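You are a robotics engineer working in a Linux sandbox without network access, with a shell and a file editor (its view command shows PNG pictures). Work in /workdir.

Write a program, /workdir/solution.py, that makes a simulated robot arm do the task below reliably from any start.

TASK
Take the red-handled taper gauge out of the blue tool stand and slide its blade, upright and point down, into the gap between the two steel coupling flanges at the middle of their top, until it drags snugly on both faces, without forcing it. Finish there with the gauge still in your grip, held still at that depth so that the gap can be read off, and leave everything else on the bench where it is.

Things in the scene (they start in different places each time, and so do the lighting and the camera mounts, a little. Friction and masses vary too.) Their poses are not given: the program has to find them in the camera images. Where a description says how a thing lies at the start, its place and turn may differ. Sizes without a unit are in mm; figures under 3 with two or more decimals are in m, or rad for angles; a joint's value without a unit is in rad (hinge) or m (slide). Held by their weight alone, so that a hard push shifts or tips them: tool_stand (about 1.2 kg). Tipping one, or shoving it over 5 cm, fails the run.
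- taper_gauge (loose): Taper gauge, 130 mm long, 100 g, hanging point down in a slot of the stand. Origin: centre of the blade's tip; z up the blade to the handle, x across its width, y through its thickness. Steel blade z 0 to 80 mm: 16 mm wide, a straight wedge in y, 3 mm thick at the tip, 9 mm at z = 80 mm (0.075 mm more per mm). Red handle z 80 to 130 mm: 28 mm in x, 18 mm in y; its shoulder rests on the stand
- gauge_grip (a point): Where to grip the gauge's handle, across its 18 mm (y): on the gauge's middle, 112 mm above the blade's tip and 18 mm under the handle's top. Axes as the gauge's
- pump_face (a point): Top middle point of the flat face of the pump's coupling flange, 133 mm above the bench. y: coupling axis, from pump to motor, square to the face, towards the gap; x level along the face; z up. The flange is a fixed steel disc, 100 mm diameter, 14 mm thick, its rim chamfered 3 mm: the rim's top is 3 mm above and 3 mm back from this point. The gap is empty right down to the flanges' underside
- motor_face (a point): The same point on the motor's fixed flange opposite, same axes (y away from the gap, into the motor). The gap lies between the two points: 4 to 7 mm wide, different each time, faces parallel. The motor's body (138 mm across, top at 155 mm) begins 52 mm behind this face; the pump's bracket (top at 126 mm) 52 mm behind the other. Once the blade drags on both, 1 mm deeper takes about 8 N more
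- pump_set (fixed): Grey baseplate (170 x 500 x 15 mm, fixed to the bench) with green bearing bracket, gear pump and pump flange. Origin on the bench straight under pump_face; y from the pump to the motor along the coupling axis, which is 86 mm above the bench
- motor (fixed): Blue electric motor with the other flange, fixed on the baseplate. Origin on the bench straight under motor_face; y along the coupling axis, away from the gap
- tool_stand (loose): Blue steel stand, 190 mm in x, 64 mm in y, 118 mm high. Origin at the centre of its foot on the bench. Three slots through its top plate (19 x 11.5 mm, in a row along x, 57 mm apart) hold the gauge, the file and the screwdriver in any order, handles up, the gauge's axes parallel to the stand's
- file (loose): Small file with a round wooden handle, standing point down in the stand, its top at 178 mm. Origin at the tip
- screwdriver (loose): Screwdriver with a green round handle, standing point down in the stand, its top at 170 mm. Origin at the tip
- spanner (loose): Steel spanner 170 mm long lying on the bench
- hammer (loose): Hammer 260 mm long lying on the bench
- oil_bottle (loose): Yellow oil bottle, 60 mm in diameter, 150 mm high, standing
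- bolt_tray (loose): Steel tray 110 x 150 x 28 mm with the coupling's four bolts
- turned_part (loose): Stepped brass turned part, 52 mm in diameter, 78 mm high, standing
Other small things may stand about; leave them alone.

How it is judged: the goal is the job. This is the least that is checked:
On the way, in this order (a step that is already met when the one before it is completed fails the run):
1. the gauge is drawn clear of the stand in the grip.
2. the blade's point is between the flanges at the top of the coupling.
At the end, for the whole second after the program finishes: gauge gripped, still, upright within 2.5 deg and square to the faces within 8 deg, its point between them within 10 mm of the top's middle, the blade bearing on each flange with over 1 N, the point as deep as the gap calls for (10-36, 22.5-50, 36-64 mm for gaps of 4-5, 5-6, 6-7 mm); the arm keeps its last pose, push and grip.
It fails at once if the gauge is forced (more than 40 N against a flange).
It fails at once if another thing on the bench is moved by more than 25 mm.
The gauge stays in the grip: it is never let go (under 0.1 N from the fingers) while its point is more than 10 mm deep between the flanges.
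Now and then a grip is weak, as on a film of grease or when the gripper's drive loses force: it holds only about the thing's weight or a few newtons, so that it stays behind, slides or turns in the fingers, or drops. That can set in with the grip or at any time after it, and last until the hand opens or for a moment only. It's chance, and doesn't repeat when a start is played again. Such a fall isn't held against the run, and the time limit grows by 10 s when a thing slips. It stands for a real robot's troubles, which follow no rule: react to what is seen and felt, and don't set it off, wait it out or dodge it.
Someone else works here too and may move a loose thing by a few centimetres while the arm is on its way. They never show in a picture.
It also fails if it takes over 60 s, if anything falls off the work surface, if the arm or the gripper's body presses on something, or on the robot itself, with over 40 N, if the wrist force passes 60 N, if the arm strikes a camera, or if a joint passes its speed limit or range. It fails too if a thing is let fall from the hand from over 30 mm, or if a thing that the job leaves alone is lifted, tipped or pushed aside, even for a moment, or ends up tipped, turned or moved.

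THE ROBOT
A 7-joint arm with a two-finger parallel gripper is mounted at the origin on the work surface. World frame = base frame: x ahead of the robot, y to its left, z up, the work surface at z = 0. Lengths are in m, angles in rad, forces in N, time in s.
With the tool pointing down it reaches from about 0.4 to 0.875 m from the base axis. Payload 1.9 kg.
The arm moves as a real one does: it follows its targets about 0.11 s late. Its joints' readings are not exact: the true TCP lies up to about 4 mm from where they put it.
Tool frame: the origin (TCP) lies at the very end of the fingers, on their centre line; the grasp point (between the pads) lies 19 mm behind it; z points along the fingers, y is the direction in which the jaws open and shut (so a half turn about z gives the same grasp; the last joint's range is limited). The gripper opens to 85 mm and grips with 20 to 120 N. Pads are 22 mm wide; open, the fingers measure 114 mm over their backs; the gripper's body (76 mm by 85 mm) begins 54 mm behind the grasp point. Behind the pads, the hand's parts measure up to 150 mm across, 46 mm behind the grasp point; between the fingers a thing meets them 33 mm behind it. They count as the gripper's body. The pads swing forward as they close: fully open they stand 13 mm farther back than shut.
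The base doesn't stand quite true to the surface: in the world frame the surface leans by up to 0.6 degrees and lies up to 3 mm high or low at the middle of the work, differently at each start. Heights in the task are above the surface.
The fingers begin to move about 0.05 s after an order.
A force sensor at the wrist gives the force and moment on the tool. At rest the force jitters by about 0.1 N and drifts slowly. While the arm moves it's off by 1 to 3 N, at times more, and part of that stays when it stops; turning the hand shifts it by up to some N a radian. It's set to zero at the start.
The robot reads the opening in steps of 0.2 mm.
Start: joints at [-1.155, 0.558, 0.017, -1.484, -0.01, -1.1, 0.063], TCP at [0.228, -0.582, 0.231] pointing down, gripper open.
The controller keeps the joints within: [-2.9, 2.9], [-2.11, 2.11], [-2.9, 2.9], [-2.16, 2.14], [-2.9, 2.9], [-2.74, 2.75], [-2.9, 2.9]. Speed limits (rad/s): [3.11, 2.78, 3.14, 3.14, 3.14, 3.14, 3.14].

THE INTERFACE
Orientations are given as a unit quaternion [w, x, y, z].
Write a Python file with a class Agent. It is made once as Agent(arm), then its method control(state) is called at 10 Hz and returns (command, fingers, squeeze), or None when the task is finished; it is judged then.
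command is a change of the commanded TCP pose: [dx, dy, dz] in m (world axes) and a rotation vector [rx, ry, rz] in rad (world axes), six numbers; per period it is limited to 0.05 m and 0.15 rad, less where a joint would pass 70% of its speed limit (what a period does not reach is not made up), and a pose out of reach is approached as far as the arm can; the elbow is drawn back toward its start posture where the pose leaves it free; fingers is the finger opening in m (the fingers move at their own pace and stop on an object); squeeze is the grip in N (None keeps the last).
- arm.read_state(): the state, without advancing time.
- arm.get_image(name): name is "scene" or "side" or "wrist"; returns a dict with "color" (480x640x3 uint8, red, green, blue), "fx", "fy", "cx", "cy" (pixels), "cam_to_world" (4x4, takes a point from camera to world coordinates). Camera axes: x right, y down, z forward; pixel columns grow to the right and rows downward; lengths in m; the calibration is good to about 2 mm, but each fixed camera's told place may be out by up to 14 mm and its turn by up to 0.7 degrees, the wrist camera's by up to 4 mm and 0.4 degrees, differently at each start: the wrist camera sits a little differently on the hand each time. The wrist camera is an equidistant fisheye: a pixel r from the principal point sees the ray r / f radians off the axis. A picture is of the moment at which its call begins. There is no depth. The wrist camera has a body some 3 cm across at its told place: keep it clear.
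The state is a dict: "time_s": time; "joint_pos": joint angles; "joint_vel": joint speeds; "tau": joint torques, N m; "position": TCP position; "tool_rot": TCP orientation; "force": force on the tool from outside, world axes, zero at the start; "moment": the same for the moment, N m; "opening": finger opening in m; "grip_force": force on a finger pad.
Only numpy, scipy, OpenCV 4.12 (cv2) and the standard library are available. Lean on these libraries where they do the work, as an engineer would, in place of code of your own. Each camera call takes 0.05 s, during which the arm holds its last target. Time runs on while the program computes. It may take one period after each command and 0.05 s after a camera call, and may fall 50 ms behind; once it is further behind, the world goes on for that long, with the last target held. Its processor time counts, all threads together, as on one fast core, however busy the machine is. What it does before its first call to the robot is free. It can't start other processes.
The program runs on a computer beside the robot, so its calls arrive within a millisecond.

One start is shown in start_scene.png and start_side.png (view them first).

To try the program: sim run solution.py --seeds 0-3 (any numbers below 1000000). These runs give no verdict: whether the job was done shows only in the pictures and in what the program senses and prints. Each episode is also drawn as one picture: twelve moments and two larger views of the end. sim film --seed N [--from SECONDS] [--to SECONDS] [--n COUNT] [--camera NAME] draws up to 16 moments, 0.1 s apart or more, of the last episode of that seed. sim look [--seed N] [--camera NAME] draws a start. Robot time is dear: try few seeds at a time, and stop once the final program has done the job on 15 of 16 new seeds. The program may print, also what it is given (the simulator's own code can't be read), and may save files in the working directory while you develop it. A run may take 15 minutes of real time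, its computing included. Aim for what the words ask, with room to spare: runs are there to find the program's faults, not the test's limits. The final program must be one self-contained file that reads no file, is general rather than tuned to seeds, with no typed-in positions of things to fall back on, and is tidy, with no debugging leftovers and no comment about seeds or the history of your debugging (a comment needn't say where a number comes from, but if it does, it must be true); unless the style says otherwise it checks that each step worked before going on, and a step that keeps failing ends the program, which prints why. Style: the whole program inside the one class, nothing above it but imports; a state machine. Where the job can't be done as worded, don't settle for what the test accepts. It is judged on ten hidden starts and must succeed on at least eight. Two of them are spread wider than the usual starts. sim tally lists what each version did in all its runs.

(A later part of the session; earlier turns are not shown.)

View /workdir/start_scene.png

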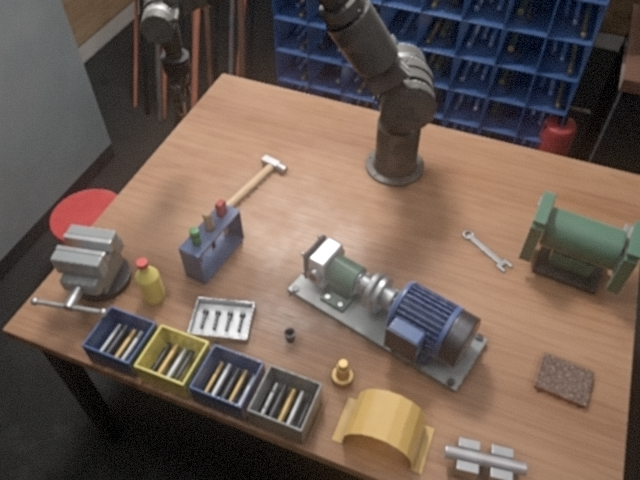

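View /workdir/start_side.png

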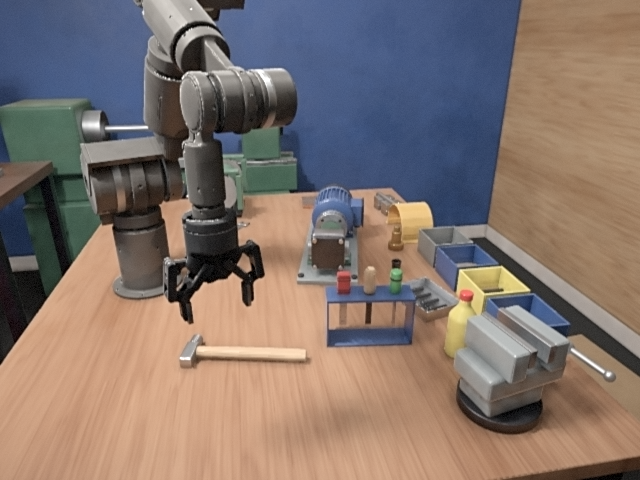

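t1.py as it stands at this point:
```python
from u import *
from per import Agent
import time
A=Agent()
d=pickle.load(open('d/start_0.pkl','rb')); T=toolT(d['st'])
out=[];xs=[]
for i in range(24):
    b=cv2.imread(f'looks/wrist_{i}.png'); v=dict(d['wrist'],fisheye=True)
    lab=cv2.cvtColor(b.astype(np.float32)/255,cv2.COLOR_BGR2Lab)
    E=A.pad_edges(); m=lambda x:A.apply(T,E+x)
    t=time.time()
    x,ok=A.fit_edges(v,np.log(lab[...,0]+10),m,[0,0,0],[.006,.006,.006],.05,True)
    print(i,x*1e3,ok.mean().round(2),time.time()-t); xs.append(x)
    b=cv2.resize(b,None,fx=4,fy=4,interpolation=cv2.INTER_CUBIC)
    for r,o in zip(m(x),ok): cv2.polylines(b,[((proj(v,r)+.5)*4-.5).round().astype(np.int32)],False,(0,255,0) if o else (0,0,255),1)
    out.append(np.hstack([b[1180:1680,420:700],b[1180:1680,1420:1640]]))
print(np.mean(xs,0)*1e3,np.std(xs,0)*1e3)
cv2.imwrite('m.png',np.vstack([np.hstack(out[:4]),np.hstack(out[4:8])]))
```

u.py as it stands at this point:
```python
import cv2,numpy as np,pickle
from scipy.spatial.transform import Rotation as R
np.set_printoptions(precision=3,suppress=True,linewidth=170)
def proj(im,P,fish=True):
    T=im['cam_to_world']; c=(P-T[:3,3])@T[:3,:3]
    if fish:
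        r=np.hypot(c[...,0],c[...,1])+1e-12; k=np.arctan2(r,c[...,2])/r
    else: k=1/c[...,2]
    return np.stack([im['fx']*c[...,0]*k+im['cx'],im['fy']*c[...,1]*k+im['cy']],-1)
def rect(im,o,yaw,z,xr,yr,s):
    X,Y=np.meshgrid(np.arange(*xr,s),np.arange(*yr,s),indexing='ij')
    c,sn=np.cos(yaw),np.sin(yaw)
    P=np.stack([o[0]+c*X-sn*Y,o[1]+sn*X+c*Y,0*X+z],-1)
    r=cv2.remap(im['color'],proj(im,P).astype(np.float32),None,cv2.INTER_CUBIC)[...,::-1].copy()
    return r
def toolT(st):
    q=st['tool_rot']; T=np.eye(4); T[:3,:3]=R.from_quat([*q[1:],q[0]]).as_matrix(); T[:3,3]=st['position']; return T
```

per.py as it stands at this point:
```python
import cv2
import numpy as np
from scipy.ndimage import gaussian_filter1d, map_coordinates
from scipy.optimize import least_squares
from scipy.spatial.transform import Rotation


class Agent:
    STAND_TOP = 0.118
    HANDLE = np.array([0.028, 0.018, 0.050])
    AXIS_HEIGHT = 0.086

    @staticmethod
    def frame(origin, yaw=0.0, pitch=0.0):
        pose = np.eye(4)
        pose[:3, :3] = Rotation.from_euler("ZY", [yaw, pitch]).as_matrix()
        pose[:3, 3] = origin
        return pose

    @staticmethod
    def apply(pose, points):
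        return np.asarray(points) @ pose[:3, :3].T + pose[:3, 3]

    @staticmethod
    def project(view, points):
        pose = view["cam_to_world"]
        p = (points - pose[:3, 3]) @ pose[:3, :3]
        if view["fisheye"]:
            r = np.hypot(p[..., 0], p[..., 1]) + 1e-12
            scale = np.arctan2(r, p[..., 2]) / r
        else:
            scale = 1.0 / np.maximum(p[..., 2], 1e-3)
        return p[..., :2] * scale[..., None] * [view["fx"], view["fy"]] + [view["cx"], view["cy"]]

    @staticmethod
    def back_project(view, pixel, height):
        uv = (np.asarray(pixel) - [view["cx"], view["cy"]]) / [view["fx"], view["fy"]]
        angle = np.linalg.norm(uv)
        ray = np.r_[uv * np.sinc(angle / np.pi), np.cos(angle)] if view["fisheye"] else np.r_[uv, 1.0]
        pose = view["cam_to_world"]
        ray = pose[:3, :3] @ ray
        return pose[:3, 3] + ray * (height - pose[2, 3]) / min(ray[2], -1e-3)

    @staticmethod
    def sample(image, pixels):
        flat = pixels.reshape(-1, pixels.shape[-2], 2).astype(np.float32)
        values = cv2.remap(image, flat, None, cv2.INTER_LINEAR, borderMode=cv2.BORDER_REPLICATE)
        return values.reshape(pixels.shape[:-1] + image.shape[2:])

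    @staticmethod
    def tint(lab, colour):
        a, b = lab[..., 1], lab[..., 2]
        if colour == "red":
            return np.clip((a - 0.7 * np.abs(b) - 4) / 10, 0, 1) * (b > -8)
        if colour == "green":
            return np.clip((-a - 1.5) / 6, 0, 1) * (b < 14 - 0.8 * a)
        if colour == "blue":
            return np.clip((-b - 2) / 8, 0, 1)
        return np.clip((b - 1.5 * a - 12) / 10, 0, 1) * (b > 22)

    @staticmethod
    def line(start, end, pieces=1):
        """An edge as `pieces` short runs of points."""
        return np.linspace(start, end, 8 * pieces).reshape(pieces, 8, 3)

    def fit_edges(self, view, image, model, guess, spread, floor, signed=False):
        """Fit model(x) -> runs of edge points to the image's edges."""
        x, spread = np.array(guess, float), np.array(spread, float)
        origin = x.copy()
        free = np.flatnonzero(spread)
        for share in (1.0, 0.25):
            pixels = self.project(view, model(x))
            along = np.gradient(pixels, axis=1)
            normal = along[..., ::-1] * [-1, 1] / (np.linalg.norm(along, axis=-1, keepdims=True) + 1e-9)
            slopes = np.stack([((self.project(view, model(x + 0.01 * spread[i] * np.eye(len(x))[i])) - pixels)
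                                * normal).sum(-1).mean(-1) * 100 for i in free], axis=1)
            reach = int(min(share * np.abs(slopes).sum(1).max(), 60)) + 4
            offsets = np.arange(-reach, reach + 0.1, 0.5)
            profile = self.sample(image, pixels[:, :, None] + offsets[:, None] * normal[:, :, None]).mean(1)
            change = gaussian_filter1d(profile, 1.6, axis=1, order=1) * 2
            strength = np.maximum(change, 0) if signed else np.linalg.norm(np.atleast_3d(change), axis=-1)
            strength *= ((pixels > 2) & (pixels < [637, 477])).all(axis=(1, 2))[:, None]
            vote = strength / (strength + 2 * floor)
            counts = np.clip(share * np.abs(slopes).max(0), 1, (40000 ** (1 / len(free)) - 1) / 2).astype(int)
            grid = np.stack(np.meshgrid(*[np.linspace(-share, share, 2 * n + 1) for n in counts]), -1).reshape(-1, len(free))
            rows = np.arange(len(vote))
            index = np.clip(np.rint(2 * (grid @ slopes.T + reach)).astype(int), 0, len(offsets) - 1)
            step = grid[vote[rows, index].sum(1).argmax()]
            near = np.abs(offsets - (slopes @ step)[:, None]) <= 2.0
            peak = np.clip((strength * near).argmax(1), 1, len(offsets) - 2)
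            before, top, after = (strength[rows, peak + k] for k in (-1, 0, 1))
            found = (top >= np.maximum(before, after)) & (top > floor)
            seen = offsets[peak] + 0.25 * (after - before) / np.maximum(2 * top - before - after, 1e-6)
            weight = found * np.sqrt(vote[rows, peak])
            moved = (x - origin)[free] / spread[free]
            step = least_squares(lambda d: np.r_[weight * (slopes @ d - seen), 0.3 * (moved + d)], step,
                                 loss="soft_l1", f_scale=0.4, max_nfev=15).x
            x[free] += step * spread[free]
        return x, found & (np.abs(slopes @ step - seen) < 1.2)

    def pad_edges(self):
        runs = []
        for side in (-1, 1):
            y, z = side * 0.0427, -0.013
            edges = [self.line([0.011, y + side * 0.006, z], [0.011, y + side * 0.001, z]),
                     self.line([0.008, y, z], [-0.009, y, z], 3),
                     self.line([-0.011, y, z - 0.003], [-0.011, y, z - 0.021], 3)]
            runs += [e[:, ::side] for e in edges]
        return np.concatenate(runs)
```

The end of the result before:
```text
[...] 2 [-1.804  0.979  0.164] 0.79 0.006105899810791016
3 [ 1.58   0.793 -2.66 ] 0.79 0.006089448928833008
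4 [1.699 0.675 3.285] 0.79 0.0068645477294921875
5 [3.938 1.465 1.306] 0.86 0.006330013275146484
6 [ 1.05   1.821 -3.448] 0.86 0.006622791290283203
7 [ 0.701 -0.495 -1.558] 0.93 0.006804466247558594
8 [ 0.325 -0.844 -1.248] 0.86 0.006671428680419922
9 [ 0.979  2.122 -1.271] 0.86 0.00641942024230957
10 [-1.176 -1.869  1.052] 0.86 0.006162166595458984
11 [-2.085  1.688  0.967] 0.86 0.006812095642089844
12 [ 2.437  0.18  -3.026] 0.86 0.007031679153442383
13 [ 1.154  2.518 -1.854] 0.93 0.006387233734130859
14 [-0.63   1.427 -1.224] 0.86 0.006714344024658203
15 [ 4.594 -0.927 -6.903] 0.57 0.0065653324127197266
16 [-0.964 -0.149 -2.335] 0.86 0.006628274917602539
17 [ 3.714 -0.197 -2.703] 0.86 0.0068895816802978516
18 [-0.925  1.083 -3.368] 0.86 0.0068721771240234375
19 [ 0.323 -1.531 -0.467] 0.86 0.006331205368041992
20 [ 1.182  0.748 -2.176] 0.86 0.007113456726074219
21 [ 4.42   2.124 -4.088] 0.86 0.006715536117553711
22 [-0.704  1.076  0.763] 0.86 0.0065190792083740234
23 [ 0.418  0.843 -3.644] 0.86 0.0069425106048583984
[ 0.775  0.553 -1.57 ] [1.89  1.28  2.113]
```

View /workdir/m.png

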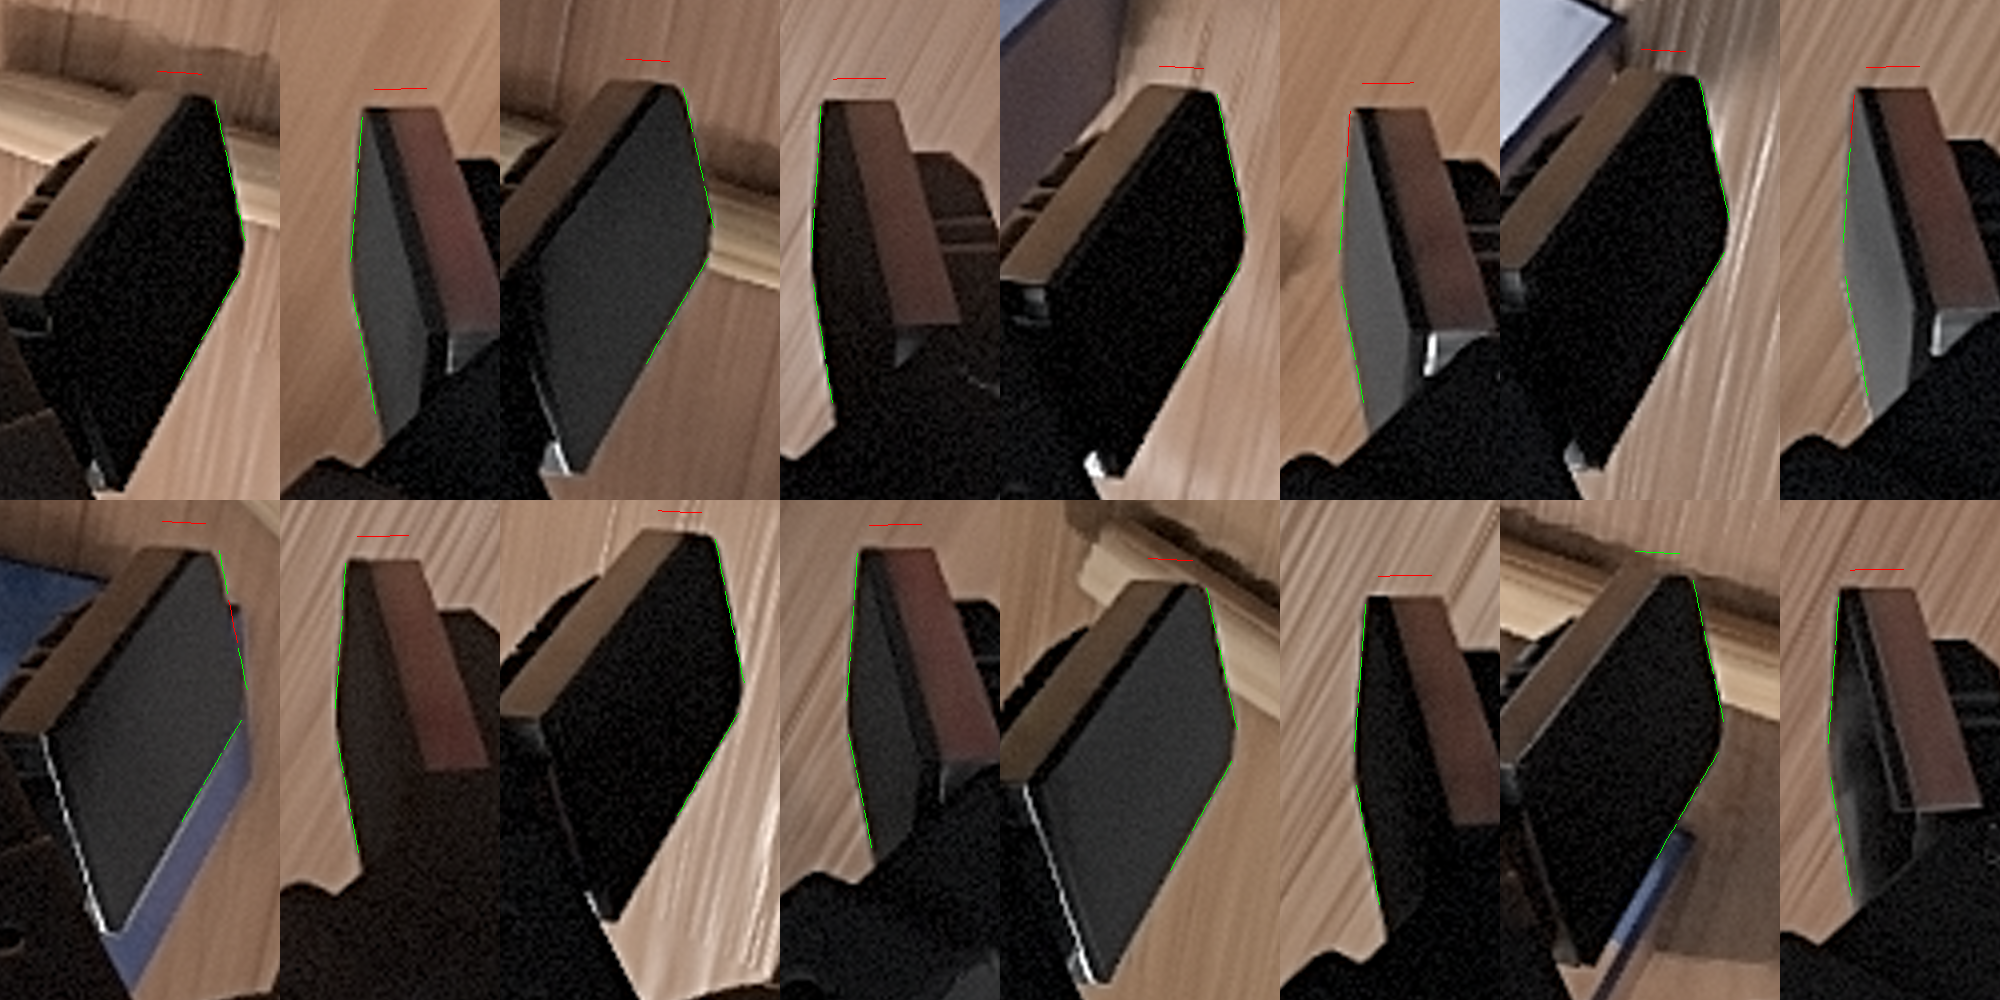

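```bash
cd /workdir; sed -i 's/self.line(\[0.011, y + side \* 0.006, z\], \[0.011, y + side \* 0.001, z\])/self.line([0.0085, y + side * 0.006, z], [0.0085, y + side * 0.001, z])/; s/self.line(\[0.008, y, z\], \[-0.009, y, z\], 3)/self.line([0.006, y, z], [-0.008, y, z], 3)/; s/0.0427, -0.013/0.0427, -0.014/' per.py; python3 t1.py
```

```text
0 [-1.086  1.816 -1.002] 1.0 0.010956287384033203
1 [-0.495 -2.066 -0.026] 1.0 0.007444143295288086
2 [-1.862  0.991  1.134] 1.0 0.006766080856323242
3 [ 1.547  0.758 -1.512] 1.0 0.0063936710357666016
4 [1.637 0.651 3.951] 0.93 0.0061647891998291016
5 [3.931 1.46  2.394] 1.0 0.006615400314331055
6 [ 1.067  1.816 -2.366] 1.0 0.006991386413574219
7 [ 0.827 -0.497 -0.369] 1.0 0.006612539291381836
8 [ 0.316 -0.845 -0.192] 1.0 0.00693202018737793
9 [ 1.015  2.12  -0.155] 1.0 0.006113767623901367
10 [-1.2   -1.864  2.088] 1.0 0.006167411804199219
11 [-2.184  1.683  1.956] 1.0 0.00629425048828125
12 [ 2.486  0.177 -1.892] 1.0 0.006558895111083984
13 [ 1.021  2.506 -0.895] 1.0 0.006072521209716797
14 [-0.697  1.424 -0.224] 1.0 0.006642341613769531
15 [ 4.953 -0.522 -6.817] 0.71 0.006655693054199219
16 [-0.981 -0.142 -1.239] 1.0 0.006326436996459961
17 [ 3.678 -0.203 -1.648] 1.0 0.00677943229675293
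18 [-0.997  1.066 -2.415] 0.93 0.006365299224853516
19 [ 0.297 -1.529  0.574] 1.0 0.006135463714599609
20 [ 1.23   0.744 -1.088] 1.0 0.0066912174224853516
21 [ 4.244  2.146 -3.264] 1.0 0.00658869743347168
22 [-0.606  1.072  1.929] 1.0 0.006420612335205078
23 [ 0.357  0.84  -2.616] 1.0 0.006659269332885742
[ 0.771  0.567 -0.571] [1.917 1.262 2.197]
```

```bash
cd /workdir; cat >> per.py <<'E'

    def blobs(self, view, colour, height, smallest):
        """Patches of a colour, as (point at the given height, area there in m2)."""
        mask = (self.tint(view["lab"], colour) > 0.4).astype(np.uint8)
        mask = cv2.morphologyEx(mask, cv2.MORPH_CLOSE, np.ones((3, 3), np.uint8))
        _, _, stats, centres = cv2.connectedComponentsWithStats(mask)
        found = []
        for count, centre in zip(stats[1:, cv2.CC_STAT_AREA], centres[1:]):
            if count >= 6:
                point, right, below = (self.back_project(view, centre + d, height) for d in ([0, 0], [1, 0], [0, 1]))
                area = count * np.linalg.norm(np.cross(right - point, below - point))
                if area > smallest and 0.25 < np.hypot(*point[:2]) < 0.95:
                    found.append((point, area))
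        return found

    def colours(self, view, pose, low, high):
        """The Lab colours seen at a lattice of points filling a box."""
        points = np.stack(np.meshgrid(*np.linspace(low, high, 5).T), -1).reshape(1, -1, 3)
        return self.sample(view["lab"], self.project(view, self.apply(pose, points)))[0]

    def spot_gauge(self, view):
        """Red patches with the green handle beside them: (score, handle top pose), best first."""
        height = self.STAND_TOP + (0.045 if view["fisheye"] else 0.03)
        greens = [p for p, area in self.blobs(view, "green", height, 4e-5) if area < 6e-3]
        found = []
        for red, area in self.blobs(view, "red", height, 4e-5):
            for green in greens:
                apart = green - red
                miss = np.abs(np.linalg.norm(apart) - np.array([0.057, 0.114])).min()
                if miss < 0.025 and area < 6e-3:
                    pose = self.frame([*red[:2], 0], np.arctan2(apart[1], apart[0]))
                    plate = self.colours(view, pose, [-0.03, -0.028, self.STAND_TOP], [0.09, 0.028, self.STAND_TOP])
                    under = self.colours(view, pose, [-0.02, -0.02, 0.07], [0.02, 0.02, 0.11])
                    score = (plate[:, 2] < 5).mean() - self.tint(under, "yellow").mean() - 15 * miss
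                    found.append((score, pose))
        return sorted(found, key=lambda c: -c[0])

    def spot_coupling(self, view):
        """The best match to green bracket, bare steel and blue motor in a row: (score, pose)."""
        best = (0.0, None)
        for green, _ in self.blobs(view, "green", 0.10, 1e-3):
            for blue, _ in self.blobs(view, "blue", 0.12, 4e-3):
                axis = (blue - green)[:2]
                if 0.17 < np.linalg.norm(axis) < 0.31:
                    pose = self.frame([*(green[:2] + 0.40 * axis), 0], np.arctan2(-axis[0], axis[1]))
                    parts = [self.colours(view, pose, [-half, y0, z], [half, y1, z]) for half, y0, y1, z in
                             ((0.03, -0.19, -0.15, 0.12), (0.02, -0.12, -0.07, 0.11),
                              (0.02, -0.03, 0.03, 0.11), (0.045, 0.09, 0.20, 0.13))]
                    pump, hubs = ((np.hypot(p[:, 1], p[:, 2]) < 10).mean() for p in parts[::2])
                    score = ((pump + 0.2) * (hubs + 0.2) * self.tint(parts[1], "green").mean()
                             * self.tint(parts[3], "blue").mean())
                    best = max(best, (score, pose), key=lambda c: c[0])
        return best

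    def outline(self, pose, size, eye):
        """The silhouette edges of a box centred on pose, seen from eye."""
        half = np.asarray(size) / 2
        eye = (eye - pose[:3, 3]) @ pose[:3, :3]
        runs = []
        for k in range(3):
            i, j = (k + 1) % 3, (k + 2) % 3
            for si in (-1, 1):
                for sj in (-1, 1):
                    if (si * eye[i] > half[i]) != (sj * eye[j] > half[j]):
                        ends = np.zeros((2, 3))
                        ends[:, i], ends[:, j], ends[:, k] = si * half[i], sj * half[j], np.array([-1, 1]) * (half[k] - 0.003)
                        runs.append(self.line(*ends, 2))
        return np.concatenate(runs)

    def arc(self, radius, y, eye, pieces=8, span=1.0):
        middle = np.arctan2(eye[0], eye[2] - self.AXIS_HEIGHT)
        angle = np.linspace(middle - span, middle + span, 8 * pieces).reshape(pieces, 8)
        return np.stack([radius * np.sin(angle), np.full_like(angle, y), self.AXIS_HEIGHT + radius * np.cos(angle)], -1)

    def flanks(self, radius, y0, y1, eye, pieces=1):
        middle = np.arctan2(eye[0], eye[2] - self.AXIS_HEIGHT)
        span = np.arccos(radius / np.hypot(eye[0], eye[2] - self.AXIS_HEIGHT))
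        return np.concatenate([self.line([radius * np.sin(a), y0, self.AXIS_HEIGHT + radius * np.cos(a)],
                                         [radius * np.sin(a), y1, self.AXIS_HEIGHT + radius * np.cos(a)], pieces)
                               for a in (middle - span, middle + span)])

    def fit_coupling(self, view, pose):
        eye = self.apply(np.linalg.inv(pose), view["cam_to_world"][:3, 3])
        lengthwise = np.concatenate(
            [self.line([x, -0.21, 0.015], [x, 0.06, 0.015], 12) for x in (-0.085, 0.085)]
            + [self.flanks(0.040, -0.125, -0.062, eye, 4)]
            + [self.flanks(0.050, s * 0.007, s * 0.015, eye) for s in (-1, 1)]
            + [self.flanks(0.028, s * 0.021, s * 0.043, eye, 2) for s in (-1, 1)])
        x, straight = self.fit_edges(view, view["lab"] * np.float32([0.4, 1, 1]), lambda x: self.apply(pose @ self.frame([x[0], 0, x[1]], x[2]), lengthwise),
                                     [0, 0, 0], [0.022, 0.008, 0.09], 0.7)
        pose = pose @ self.frame([x[0], 0, x[1]], x[2])
        self.dbg=[(self.apply(pose,lengthwise),straight)]
        eye = self.apply(np.linalg.inv(pose), view["cam_to_world"][:3, 3])
        def rims(x):
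            arcs = [self.arc(r, x[0] + s * (x[1] / 2 + back), eye, n) for s in (-1, 1)
                    for r, back, n in ((0.047, 0, 8), (0.050, 0.003, 8), (0.050, 0.0137, 8), (0.028, 0.044, 4))]
            arcs.append(self.arc(0.040, x[0] - x[1] / 2 - 0.055, eye, 6))
            return self.apply(pose, np.concatenate(arcs))
        x, round_ = self.fit_edges(view, view["lab"], rims, [0, 0.0055], [0.018, 0.002], 0.8)
        self.dbg.append((rims(x),round_))
        return pose @ self.frame([0, x[0], 0]), x[1], straight.mean(), round_.mean()
E
cat >> u.py <<'E'
def prep(im,fish=True):
    v=dict(im,fisheye=fish); v['lab']=cv2.cvtColor(im['color'].astype(np.float32)/255,cv2.COLOR_RGB2Lab); return v
def ps(p): return np.r_[p[:3,3]*1e3,np.degrees(np.arctan2(p[1,0],p[0,0]))].round(2)
def draw(v,dbg,c=None,w=(110,100),k=4):
    b=cv2.resize(v['color'][...,::-1],None,fx=k,fy=k,interpolation=cv2.INTER_CUBIC)
    for P,ok in dbg:
        for r,o in zip(P,ok): cv2.polylines(b,[(((proj(v,r,v['fisheye'])+.5)*k-.5)*8).round().astype(np.int32)],False,(0,255,0) if o else (0,0,255),1,cv2.LINE_AA,3)
    if c is None: return b
    return cv2.getRectSubPix(b,(2*w[0]*k,2*w[1]*k),tuple(float(t) for t in proj(v,c,v['fisheye'])*k))
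E
cat > t2.py <<'E'
from u import *
from per import Agent
import time
A=Agent()
d0=pickle.load(open('d/start_0.pkl','rb'))
for i in range(24):
    s=''
    for c in ('scene','side'):
        v=prep(dict(d0[c],color=cv2.imread(f'looks/{c}_{i}.png')[...,::-1].copy()),False)
        s+=' | '+' '.join(f'{a:.2f}{ps(p).round()}' for a,p in A.spot_gauge(v)[:2])
        if c=='scene': a,p=A.spot_coupling(v); s=f'{a:.2f}{ps(p).round()}'+s
    print(i,s)
l,ims=pickle.load(open('d/e1.pkl','rb'));out=[]
for k in 'c0 c1 c2 c3 c4 c5'.split():
    v=prep(ims[k+'_wrist']); t=time.time(); a,p=A.spot_coupling(v); t1=time.time()-t; q,g,a1,a2=A.fit_coupling(v,p)
    print(k,a,ps(p),ps(q),g*1e3,a1,a2,t1,time.time()-t); out.append(draw(v,A.dbg,q[:3,3]+[0,0,.1],(120,100)))
cv2.imwrite('m.png',np.vstack([np.hstack(out[:2]),np.hstack(out[2:4])]))
E
python3 t2.py
```

View /workdir/m.png

```text
0 1.39[570.  89.   0.  14.] | 0.70[ 526. -329.    0. -169.] | 0.63[ 534. -338.    0.  162.]
1 1.44[603. 218.   0.  16.] | 0.74[ 507. -396.    0. -176.] | 1.00[ 538. -431.    0. -168.] 0.56[ 431. -544.    0.   64.]
2 1.08[458. 130.   0.  -9.] | 0.63[ 378. -413.    0.    2.] | 0.69[ 393. -464.    0.    3.]
3 1.44[509. 191.   0.   6.] | 0.65[ 444. -361.    0.  168.] | 0.83[ 458. -397.    0.  167.]
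4 1.41[551. 156.   0. -17.] | 0.40[ 366. -336.    0.   16.] 0.38[ 366. -336.    0.   10.] | 0.79[ 339. -355.    0.   18.]
5 1.30[482. 119.   0.   4.] | 0.64[ 484. -187.    0.   15.] | 0.91[ 507. -251.    0.   12.] 0.72[ 507. -251.    0. -165.]
6 0.98[542.  -8.   0.  -8.] | 0.69[ 557. -418.    0. -176.] -1.10[ 578. -523.    0.  127.] | 0.92[ 567. -435.    0. -176.] 0.50[ 567. -435.    0.  133.]
7 1.34[468. 119.   0.  -3.] | 0.63[ 392. -280.    0.  171.] | 0.84[ 431. -266.    0.  174.] 0.49[ 431. -266.    0.   25.]
8 1.22[546. 132.   0.   9.] | 0.83[ 519. -208.    0. -175.] | 0.70[ 500. -253.    0.  179.]
9 1.27[547. 138.   0.  12.] | 0.83[ 605. -356.    0.  175.] | 0.93[ 588. -378.    0.  177.]
10 1.44[484.  25.   0. -17.] | 0.68[ 484. -346.    0. -175.] | 0.63[ 515. -350.    0. -152.] 0.61[ 515. -350.    0.  146.]
11 1.29[616. 106.   0. -11.] | 0.91[ 538. -404.    0.  174.] | 0.82[ 540. -404.    0.  167.]
12 1.29[613.  19.   0.  -6.] | 0.80[ 505. -362.    0.  -16.] -1.16[ 686. -441.    0.  153.] | 0.83[ 521. -374.    0.  -26.] 0.68[ 521. -374.    0.   41.]
13 1.31[581.  61.   0.  -2.] | 0.66[ 442. -232.    0.   -5.] | 0.72[ 451. -210.    0.    6.]
14 1.41[566.  74.   0.  13.] | 0.65[ 537. -290.    0. -174.] | 0.89[ 539. -273.    0. -171.] 0.49[ 539. -273.    0.  169.]
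15 1.27[627.  81.   0.  -8.] | 0.51[ 366. -268.    0. -174.] | 0.83[ 349. -291.    0. -162.] 0.53[ 349. -291.    0.    1.]
16 1.27[571. 106.   0.  16.] | 0.75[ 537. -238.    0. -175.] | 
17 1.39[662.  90.   0.   0.] | 0.72[ 506. -259.    0.  169.] | 0.83[ 530. -289.    0.  172.]
18 1.23[642. 233.   0.  -6.] | 0.72[ 490. -349.    0.   -5.] -0.87[ 701. -430.    0.  145.] | 0.79[ 471. -370.    0.   -9.] -0.51[ 677. -457.    0.  144.]
19 1.14[529. -10.   0.   5.] | 0.82[ 556. -378.    0.  178.] | 0.76[ 557. -437.    0.  172.]
20 1.40[511. 106.   0.   4.] | 0.76[ 519. -426.    0. -176.] | 0.86[ 531. -434.    0. -180.] 0.43[ 526. -540.    0.  116.]
21 1.06[463. 124.   0.  -6.] | 0.81[ 568. -364.    0.  165.] | 0.87[ 575. -353.    0.  170.]
22 1.34[599. 177.   0.   8.] | 0.63[ 528. -432.    0. -180.] | 0.81[ 548. -476.    0. -172.] 0.61[ 548. -476.    0.  160.]
23 1.25[585.  52.   0.  -5.] | 0.77[ 586. -350.    0.  175.] | 0.83[ 597. -343.    0.  174.]
c0 1.322675137672234 [621.49 205.67   0.    10.6 ] [599.37 209.47  -6.78  12.09] 3.1917855891164897 0.5909090909090909 0.532258064516129 0.006331682205200195 0.02718210220336914
c1 1.3658528423309326 [609.96 202.77   0.     9.1 ] [599.7  207.02  -4.72  11.93] 3.770671184907437 0.6590909090909091 0.6290322580645161 0.007622480392456055 0.02596735954284668
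c2 1.3592698001861572 [613.28 198.79   0.     8.76] [599.82 207.05  -4.79  12.1 ] 3.882371286919486 0.5681818181818182 0.5161290322580645 0.004867076873779297 0.0268094539642334
c3 1.226915849821831 [626.94 206.15   0.     9.8 ] [600.03 208.31  -3.87  12.29] 4.022227400324676 0.6136363636363636 0.7096774193548387 0.004433870315551758 0.026259183883666992
c4 1.3209753879543673 [623.68 205.34   0.    10.35] [599.33 209.2   -8.37  12.2 ] 3.6494143283301774 0.5909090909090909 0.45161290322580644 0.004639387130737305 0.023572921752929688
c5 1.3270234383562922 [623.67 205.47   0.    10.49] [599.29 209.23  -9.15  12.19] 3.584595312528402 0.5454545454545454 0.45161290322580644 0.005739927291870117 0.024135351181030273
```

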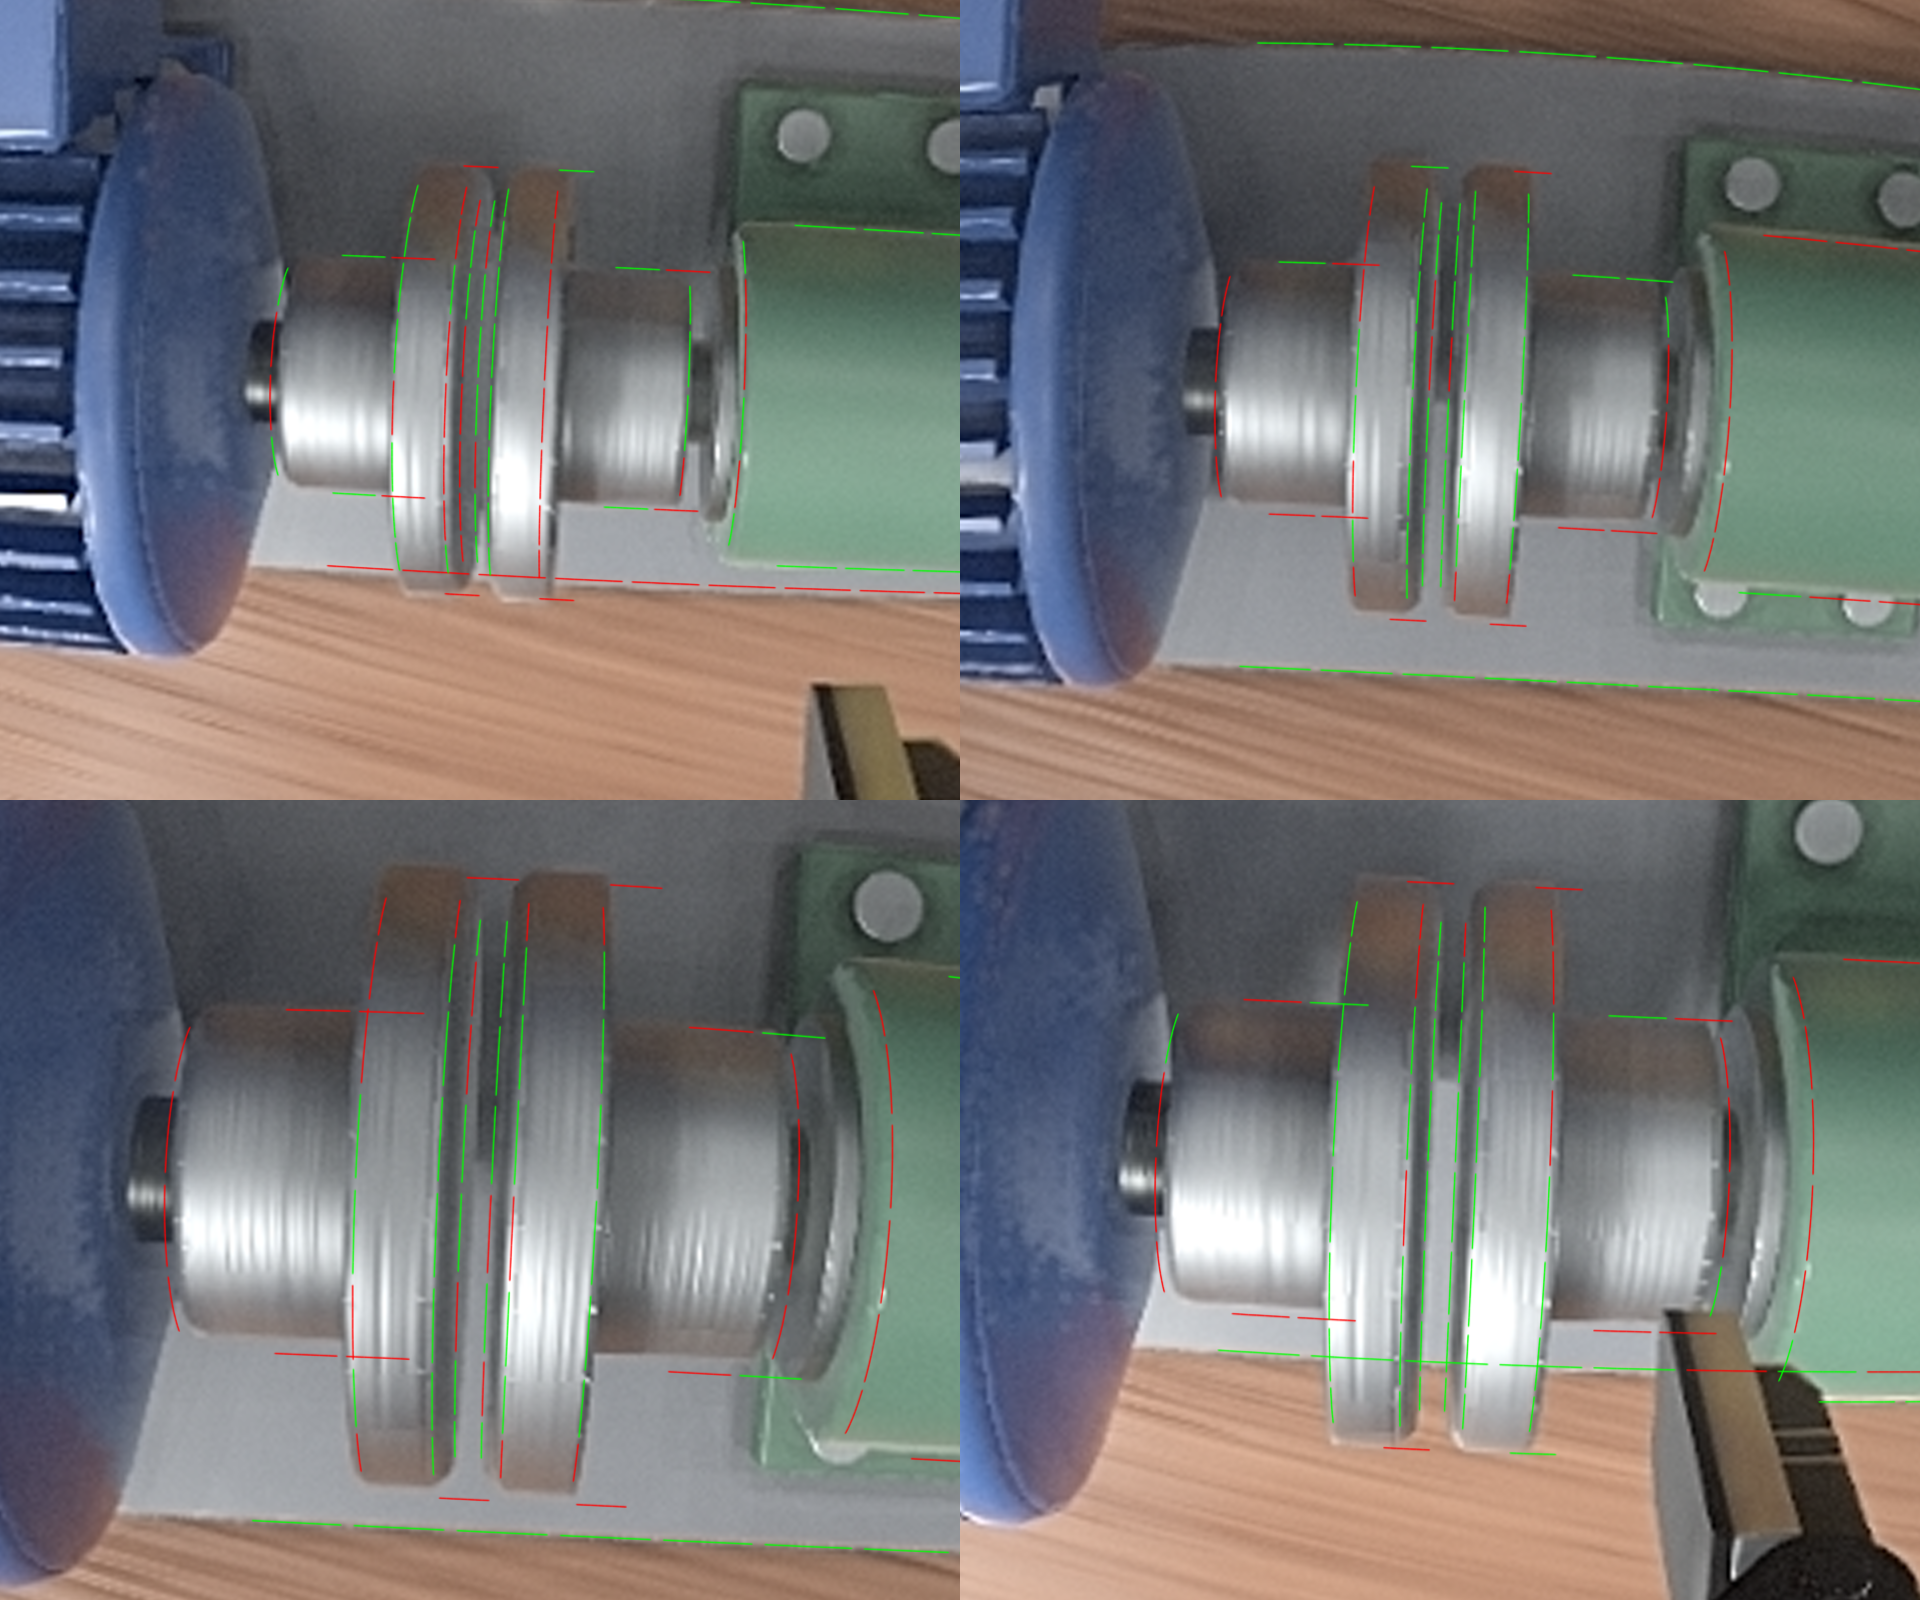

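```bash
cd /workdir; cat >> per.py <<'E'

    def fit_gauge(self, view, pose):
        plate = np.concatenate([self.line([-0.034, y, self.STAND_TOP], [0.092, y, self.STAND_TOP], 8) for y in (-0.032, 0.032)])
        x, straight = self.fit_edges(view, view["lab"] * np.float32([0.3, 1, 1]), lambda x: self.apply(pose @ self.frame([0, x[0], x[1]], x[2]), plate),
                                     [0, 0, 0], [0.012, 0.010, 0.15], 1.5)
        pose = pose @ self.frame([0, x[0], x[1]], x[2])
        self.dbg=[(self.apply(pose,plate),straight)]
        centre = pose @ self.frame([0, 0, self.STAND_TOP + self.HANDLE[2] / 2])
        handle = self.outline(centre, self.HANDLE, view["cam_to_world"][:3, 3])
        x, seen = self.fit_edges(view, view["lab"] * np.float32([0.0, 1, .5]), lambda x: self.apply(centre, handle + [*x, 0]), [0, 0], [0.015, 0.004], 1.5)
        self.dbg.append((self.apply(centre, handle + [*x, 0]),seen))
        print(x*1e3)
        return pose @ self.frame([*x, 0]), straight.mean(), seen.mean()
E
cat > t3.py <<'E'
from u import *
from per import Agent
import time
A=Agent()
l,ims=pickle.load(open('d/e1.pkl','rb'));out=[]
for k in 'g0 g1 g2 g3'.split():
    v=prep(ims[k+'_wrist']); t=time.time(); c=A.spot_gauge(v); a,p=c[0]; t1=time.time()-t; q,a1,a2=A.fit_gauge(v,p)
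    print(k,[round(x[0],2) for x in c],ps(p),ps(q),a1,a2,t1,time.time()-t); out.append(draw(v,A.dbg,q[:3,3]+[0,0,.15],(70,110)))
cv2.imwrite('m.png',np.hstack(out))
E
python3 t3.py
```

View /workdir/m.png

```text
[1.209 0.759]
g0 [np.float64(0.79)] [ 544.58 -392.33    0.   -171.87] [ 543.37 -392.46    0.83 -172.18] 1.0 0.3333333333333333 0.008011817932128906 0.027143478393554688
[-0.001  0.535]
g1 [np.float64(0.92), np.float64(0.65)] [ 541.9  -393.28    0.   -172.2 ] [ 541.92 -393.43   -0.76 -172.08] 1.0 0.75 0.004954099655151367 0.017283916473388672
[3.695 0.317]
g2 [np.float64(0.69), np.float64(0.39)] [ 547.64 -392.39    0.   -172.9 ] [ 543.88 -392.13   -0.32 -172.16] 1.0 0.16666666666666666 0.004662513732910156 0.01858043670654297
[8.598 1.227]
g3 [np.float64(0.68), np.float64(0.33)] [ 549.29 -392.65    0.   -173.18] [ 540.76 -393.62   -0.72 -172.16] 1.0 0.4166666666666667 0.004952192306518555 0.020119905471801758
```

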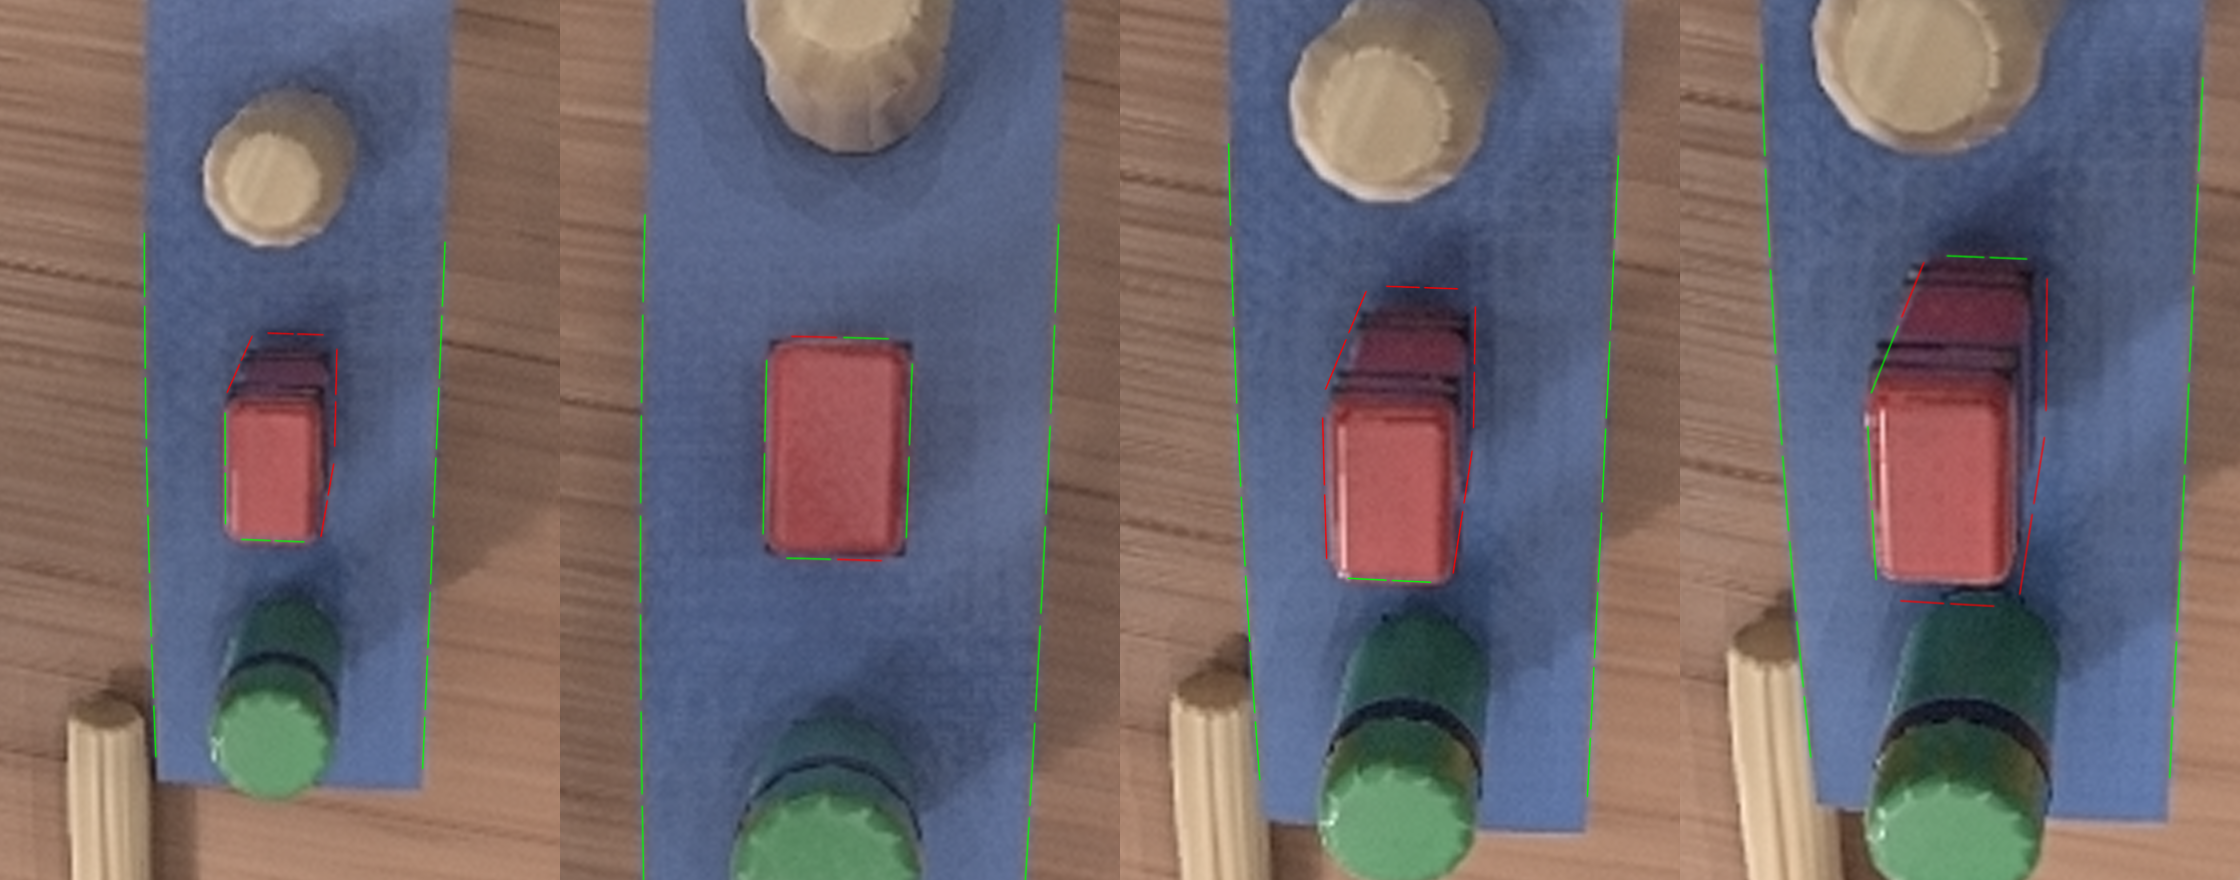

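```bash
cd /workdir; python3 - <<'E'
s=open('per.py').read()
a=s.index('        centre = pose @ self.frame([0, 0, self.STAND_TOP'); 
s=s[:a]+'''        corners = np.array([[1, 1, 0], [-1, 1, 0], [-1, -1, 0], [1, -1, 0], [1, 1, 0]]) * [0.0133, 0.0084, 0] + [0, 0, 0.1665]
        top = np.concatenate([self.line(0.85 * a + 0.15 * b, 0.15 * a + 0.85 * b, 2) for a, b in zip(corners[1:], corners)])
        x, seen = self.fit_edges(view, view["lab"][..., 1], lambda x: self.apply(pose, top + [*x, 0]), [0, 0], [0.012, 0.004], 1.0, signed=True)
        self.dbg.append((self.apply(pose, top + [*x, 0]),seen))
        return pose @ self.frame([*x, 0]), straight.mean(), seen.mean()
'''
s=s.replace('(0.028, 0.044, 4)','(0.027, 0.042, 4)').replace('flanks(0.028','flanks(0.027').replace('x[1] / 2 - 0.055','x[1] / 2 - 0.053')
open('per.py','w').write(s)
E
python3 t3.py
cat > p2_tail.py <<'E'

    def __init__(s, arm):
        s.arm=arm; s.g=None; s.log=[]; s.ims={}; s.f=0.085; s.sq=60; s.shift=np.zeros(3); s.tag=''
    def tool(s,st=None):
        st=st or s.st; q=st['tool_rot']; T=np.eye(4); T[:3,:3]=Rotation.from_quat(q,scalar_first=True).as_matrix(); T[:3,3]=st['position']; return T
    def down(s,yaw): return Rotation.from_euler('z',yaw)*Rotation.from_euler('x',np.pi)
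    def go(s,p,r,v=.4,w=1.2,settle=4):
        p0,r0=s.p.copy(),s.r; dr=(r*r0.inv()).as_rotvec(); p=np.array(p)
        n=int(np.ceil(10*max(1.5*np.linalg.norm(p-p0)/v,1.5*np.linalg.norm(dr)/w,np.sqrt(6*np.linalg.norm(p-p0)/1.2),.3)))
        for i in range(1,n+1):
            u=i/n; u=u*u*(3-2*u)
            yield s.to(p0+u*(p-p0),Rotation.from_rotvec(u*dr)*r0)
        for i in range(settle): yield np.zeros(6)
    def to(s,pn,rn):
        c=np.r_[pn-s.p,(rn*s.r.inv()).as_rotvec()]; s.p,s.r=pn,rn; return c
    def snap(s,name,c='wrist'):
        st=s.arm.read_state(); im=s.arm.get_image(c); im['st']=st; im['fisheye']=c=='wrist'; im['shift']=s.shift.copy(); s.ims[name]=im
        v=dict(im); v['lab']=cv2.cvtColor(im['color'].astype(np.float32)/255,cv2.COLOR_RGB2Lab); v['tool']=s.tool(st)
        if c=='wrist': v['cam_to_world']=v['cam_to_world'].copy(); v['cam_to_world'][:3,3]-=v['tool'][:3,:3]@s.shift
        return v
    def outward(s,p):
        return p if p[:2,0]@p[:2,3]>0 else p@s.frame([0,0,0],np.pi)
    def main(s):
        ps=lambda p:np.r_[p[:3,3]*1e3,np.degrees(np.arctan2(p[1,0],p[0,0]))].round(2)
        yaw=lambda p:np.arctan2(p[1,0],p[0,0])
        s.p=s.st['position'].copy(); s.r=Rotation.from_matrix(s.tool()[:3,:3])
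        v=s.snap('scene','scene'); s.snap('side','side')
        _,C=s.spot_coupling(v); G=s.outward(s.spot_gauge(v)[0][1])
        v=s.snap('start'); E=s.pad_edges()
        x,ok=s.fit_edges(v,np.log(v['lab'][...,0]+10),lambda x:s.apply(v['tool'],E+x),[0,0,0],[.006]*3,.05,True)
        print('cal',x*1e3,ok.mean())
        if ok.mean()>.85: s.shift=x
        yield from s.go(s.p+[0,0,.04],s.r,settle=0)
        yield from s.go(s.apply(G,[-.05,.023,.26]),s.down(yaw(G)))
        for k,p in (('g0',[-.03,.0,.205]),('g1',[0,0,.19]),('g2',None)):
            v=s.snap(k); G,a,b=s.fit_gauge(v,s.spot_gauge(v)[0][1]); G=s.outward(G); print(k,ps(G),a,b)
            if p: yield from s.go(s.apply(G,p),s.down(yaw(G)))
        s.f=.045
        yield from s.go(s.apply(G,[0,0,.131]),s.down(yaw(G)),v=.15,settle=6)
        s.snap('g3'); s.tag='close'; s.f=0
        for i in range(8): yield np.zeros(6)
        s.snap('h0'); s.tag='lift'
        print('grip',s.st['opening'],s.st['grip_force'],s.st['force'])
        yield from s.go(s.p+[0,0,.03],s.r,v=.08,settle=0); s.snap('h1')
        yield from s.go(s.p+[0,0,.135],s.r,v=.2,settle=2); s.snap('h2'); s.snap('h2s','side'); s.tag='carry'
        C=s.outward(C)
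        yield from s.go(s.apply(C,[-.09,.023,.28]),s.down(yaw(C)))
        for k,p in (('c0',[-.06,.023,.255]),('c1',[-.03,.023,.245]),('c2',[0,0,.238]),('c3',None)):
            v=s.snap(k); C1,g,a,b=s.fit_coupling(v,s.spot_coupling(v)[1]); C1=s.outward(C1); print(k,ps(C1),g*1e3,a,b)
            if k in('c0','c1'): C=C1; C[2,3]=G[2,3]
            if p: yield from s.go(s.apply(C,p),s.down(yaw(C)),settle=6)
        s.snap('c3s','side'); s.snap('c3sc','scene')
        F=[]
        for i in range(5): F.append(np.r_[s.st['force'],s.st['moment']]); yield np.zeros(6)
        F0=np.mean(F,0); s.tag='ins'; ey=C[:3,1]; s.C=C; s.F0=F0
        for i in range(200):
            f=np.r_[s.st['force'],s.st['moment']]-F0; fy=f[:3]@ey
            if f[2]>4 or abs(fy)>8 or s.p[2]<.16: break
            yield s.to(s.p+[0,0,-.0005]+ey*np.clip(.0001*fy,-.0003,.0003)*(abs(fy)>.6),s.r)
            if i%20==0: s.snap(f'i{i}')
        s.tag='hold'
        for i in range(15): yield np.zeros(6)
        s.snap('end')
        s.tag='twist'
        for d in [1]*5+[0]*5+[-1]*10+[0]*5+[1]*5+[0]*5: yield s.to(s.p,Rotation.from_euler('z',d*.002)*s.r)
    def control(s, st):
        import pickle,os
        s.st=st
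        if s.g is None: s.g=s.main()
        try: c=next(s.g,None)
        except Exception:
            import traceback; print(traceback.format_exc()); c=None
        s.log.append((st,s.p.copy(),s.tag,s.r.as_quat()))
        if c is None:
            n=f'/workdir/d/e2_{len(os.listdir("/workdir/d"))}.pkl'; print(n)
            pickle.dump((s.log,s.ims,getattr(s,'C',None),getattr(s,'F0',None)),open(n,'wb'))
        return None if c is None else (c,s.f,s.sq)
E
cat per.py p2_tail.py > p2.py
```

```text
g0 [np.float64(0.79)] [ 544.58 -392.33    0.   -171.87] [ 542.45 -392.28    0.83 -172.18] 1.0 1.0 0.014274358749389648 0.03537559509277344
g1 [np.float64(0.92), np.float64(0.65)] [ 541.9  -393.28    0.   -172.2 ] [ 541.83 -393.4    -0.76 -172.08] 1.0 1.0 0.005065441131591797 0.016337871551513672
g2 [np.float64(0.69), np.float64(0.39)] [ 547.64 -392.39    0.   -172.9 ] [ 542.98 -392.44   -0.32 -172.16] 1.0 0.75 0.0049533843994140625 0.017705678939819336
g3 [np.float64(0.68), np.float64(0.33)] [ 549.29 -392.65    0.   -173.18] [ 542.41 -392.77   -0.72 -172.16] 1.0 0.75 0.005114555358886719 0.019152164459228516
```

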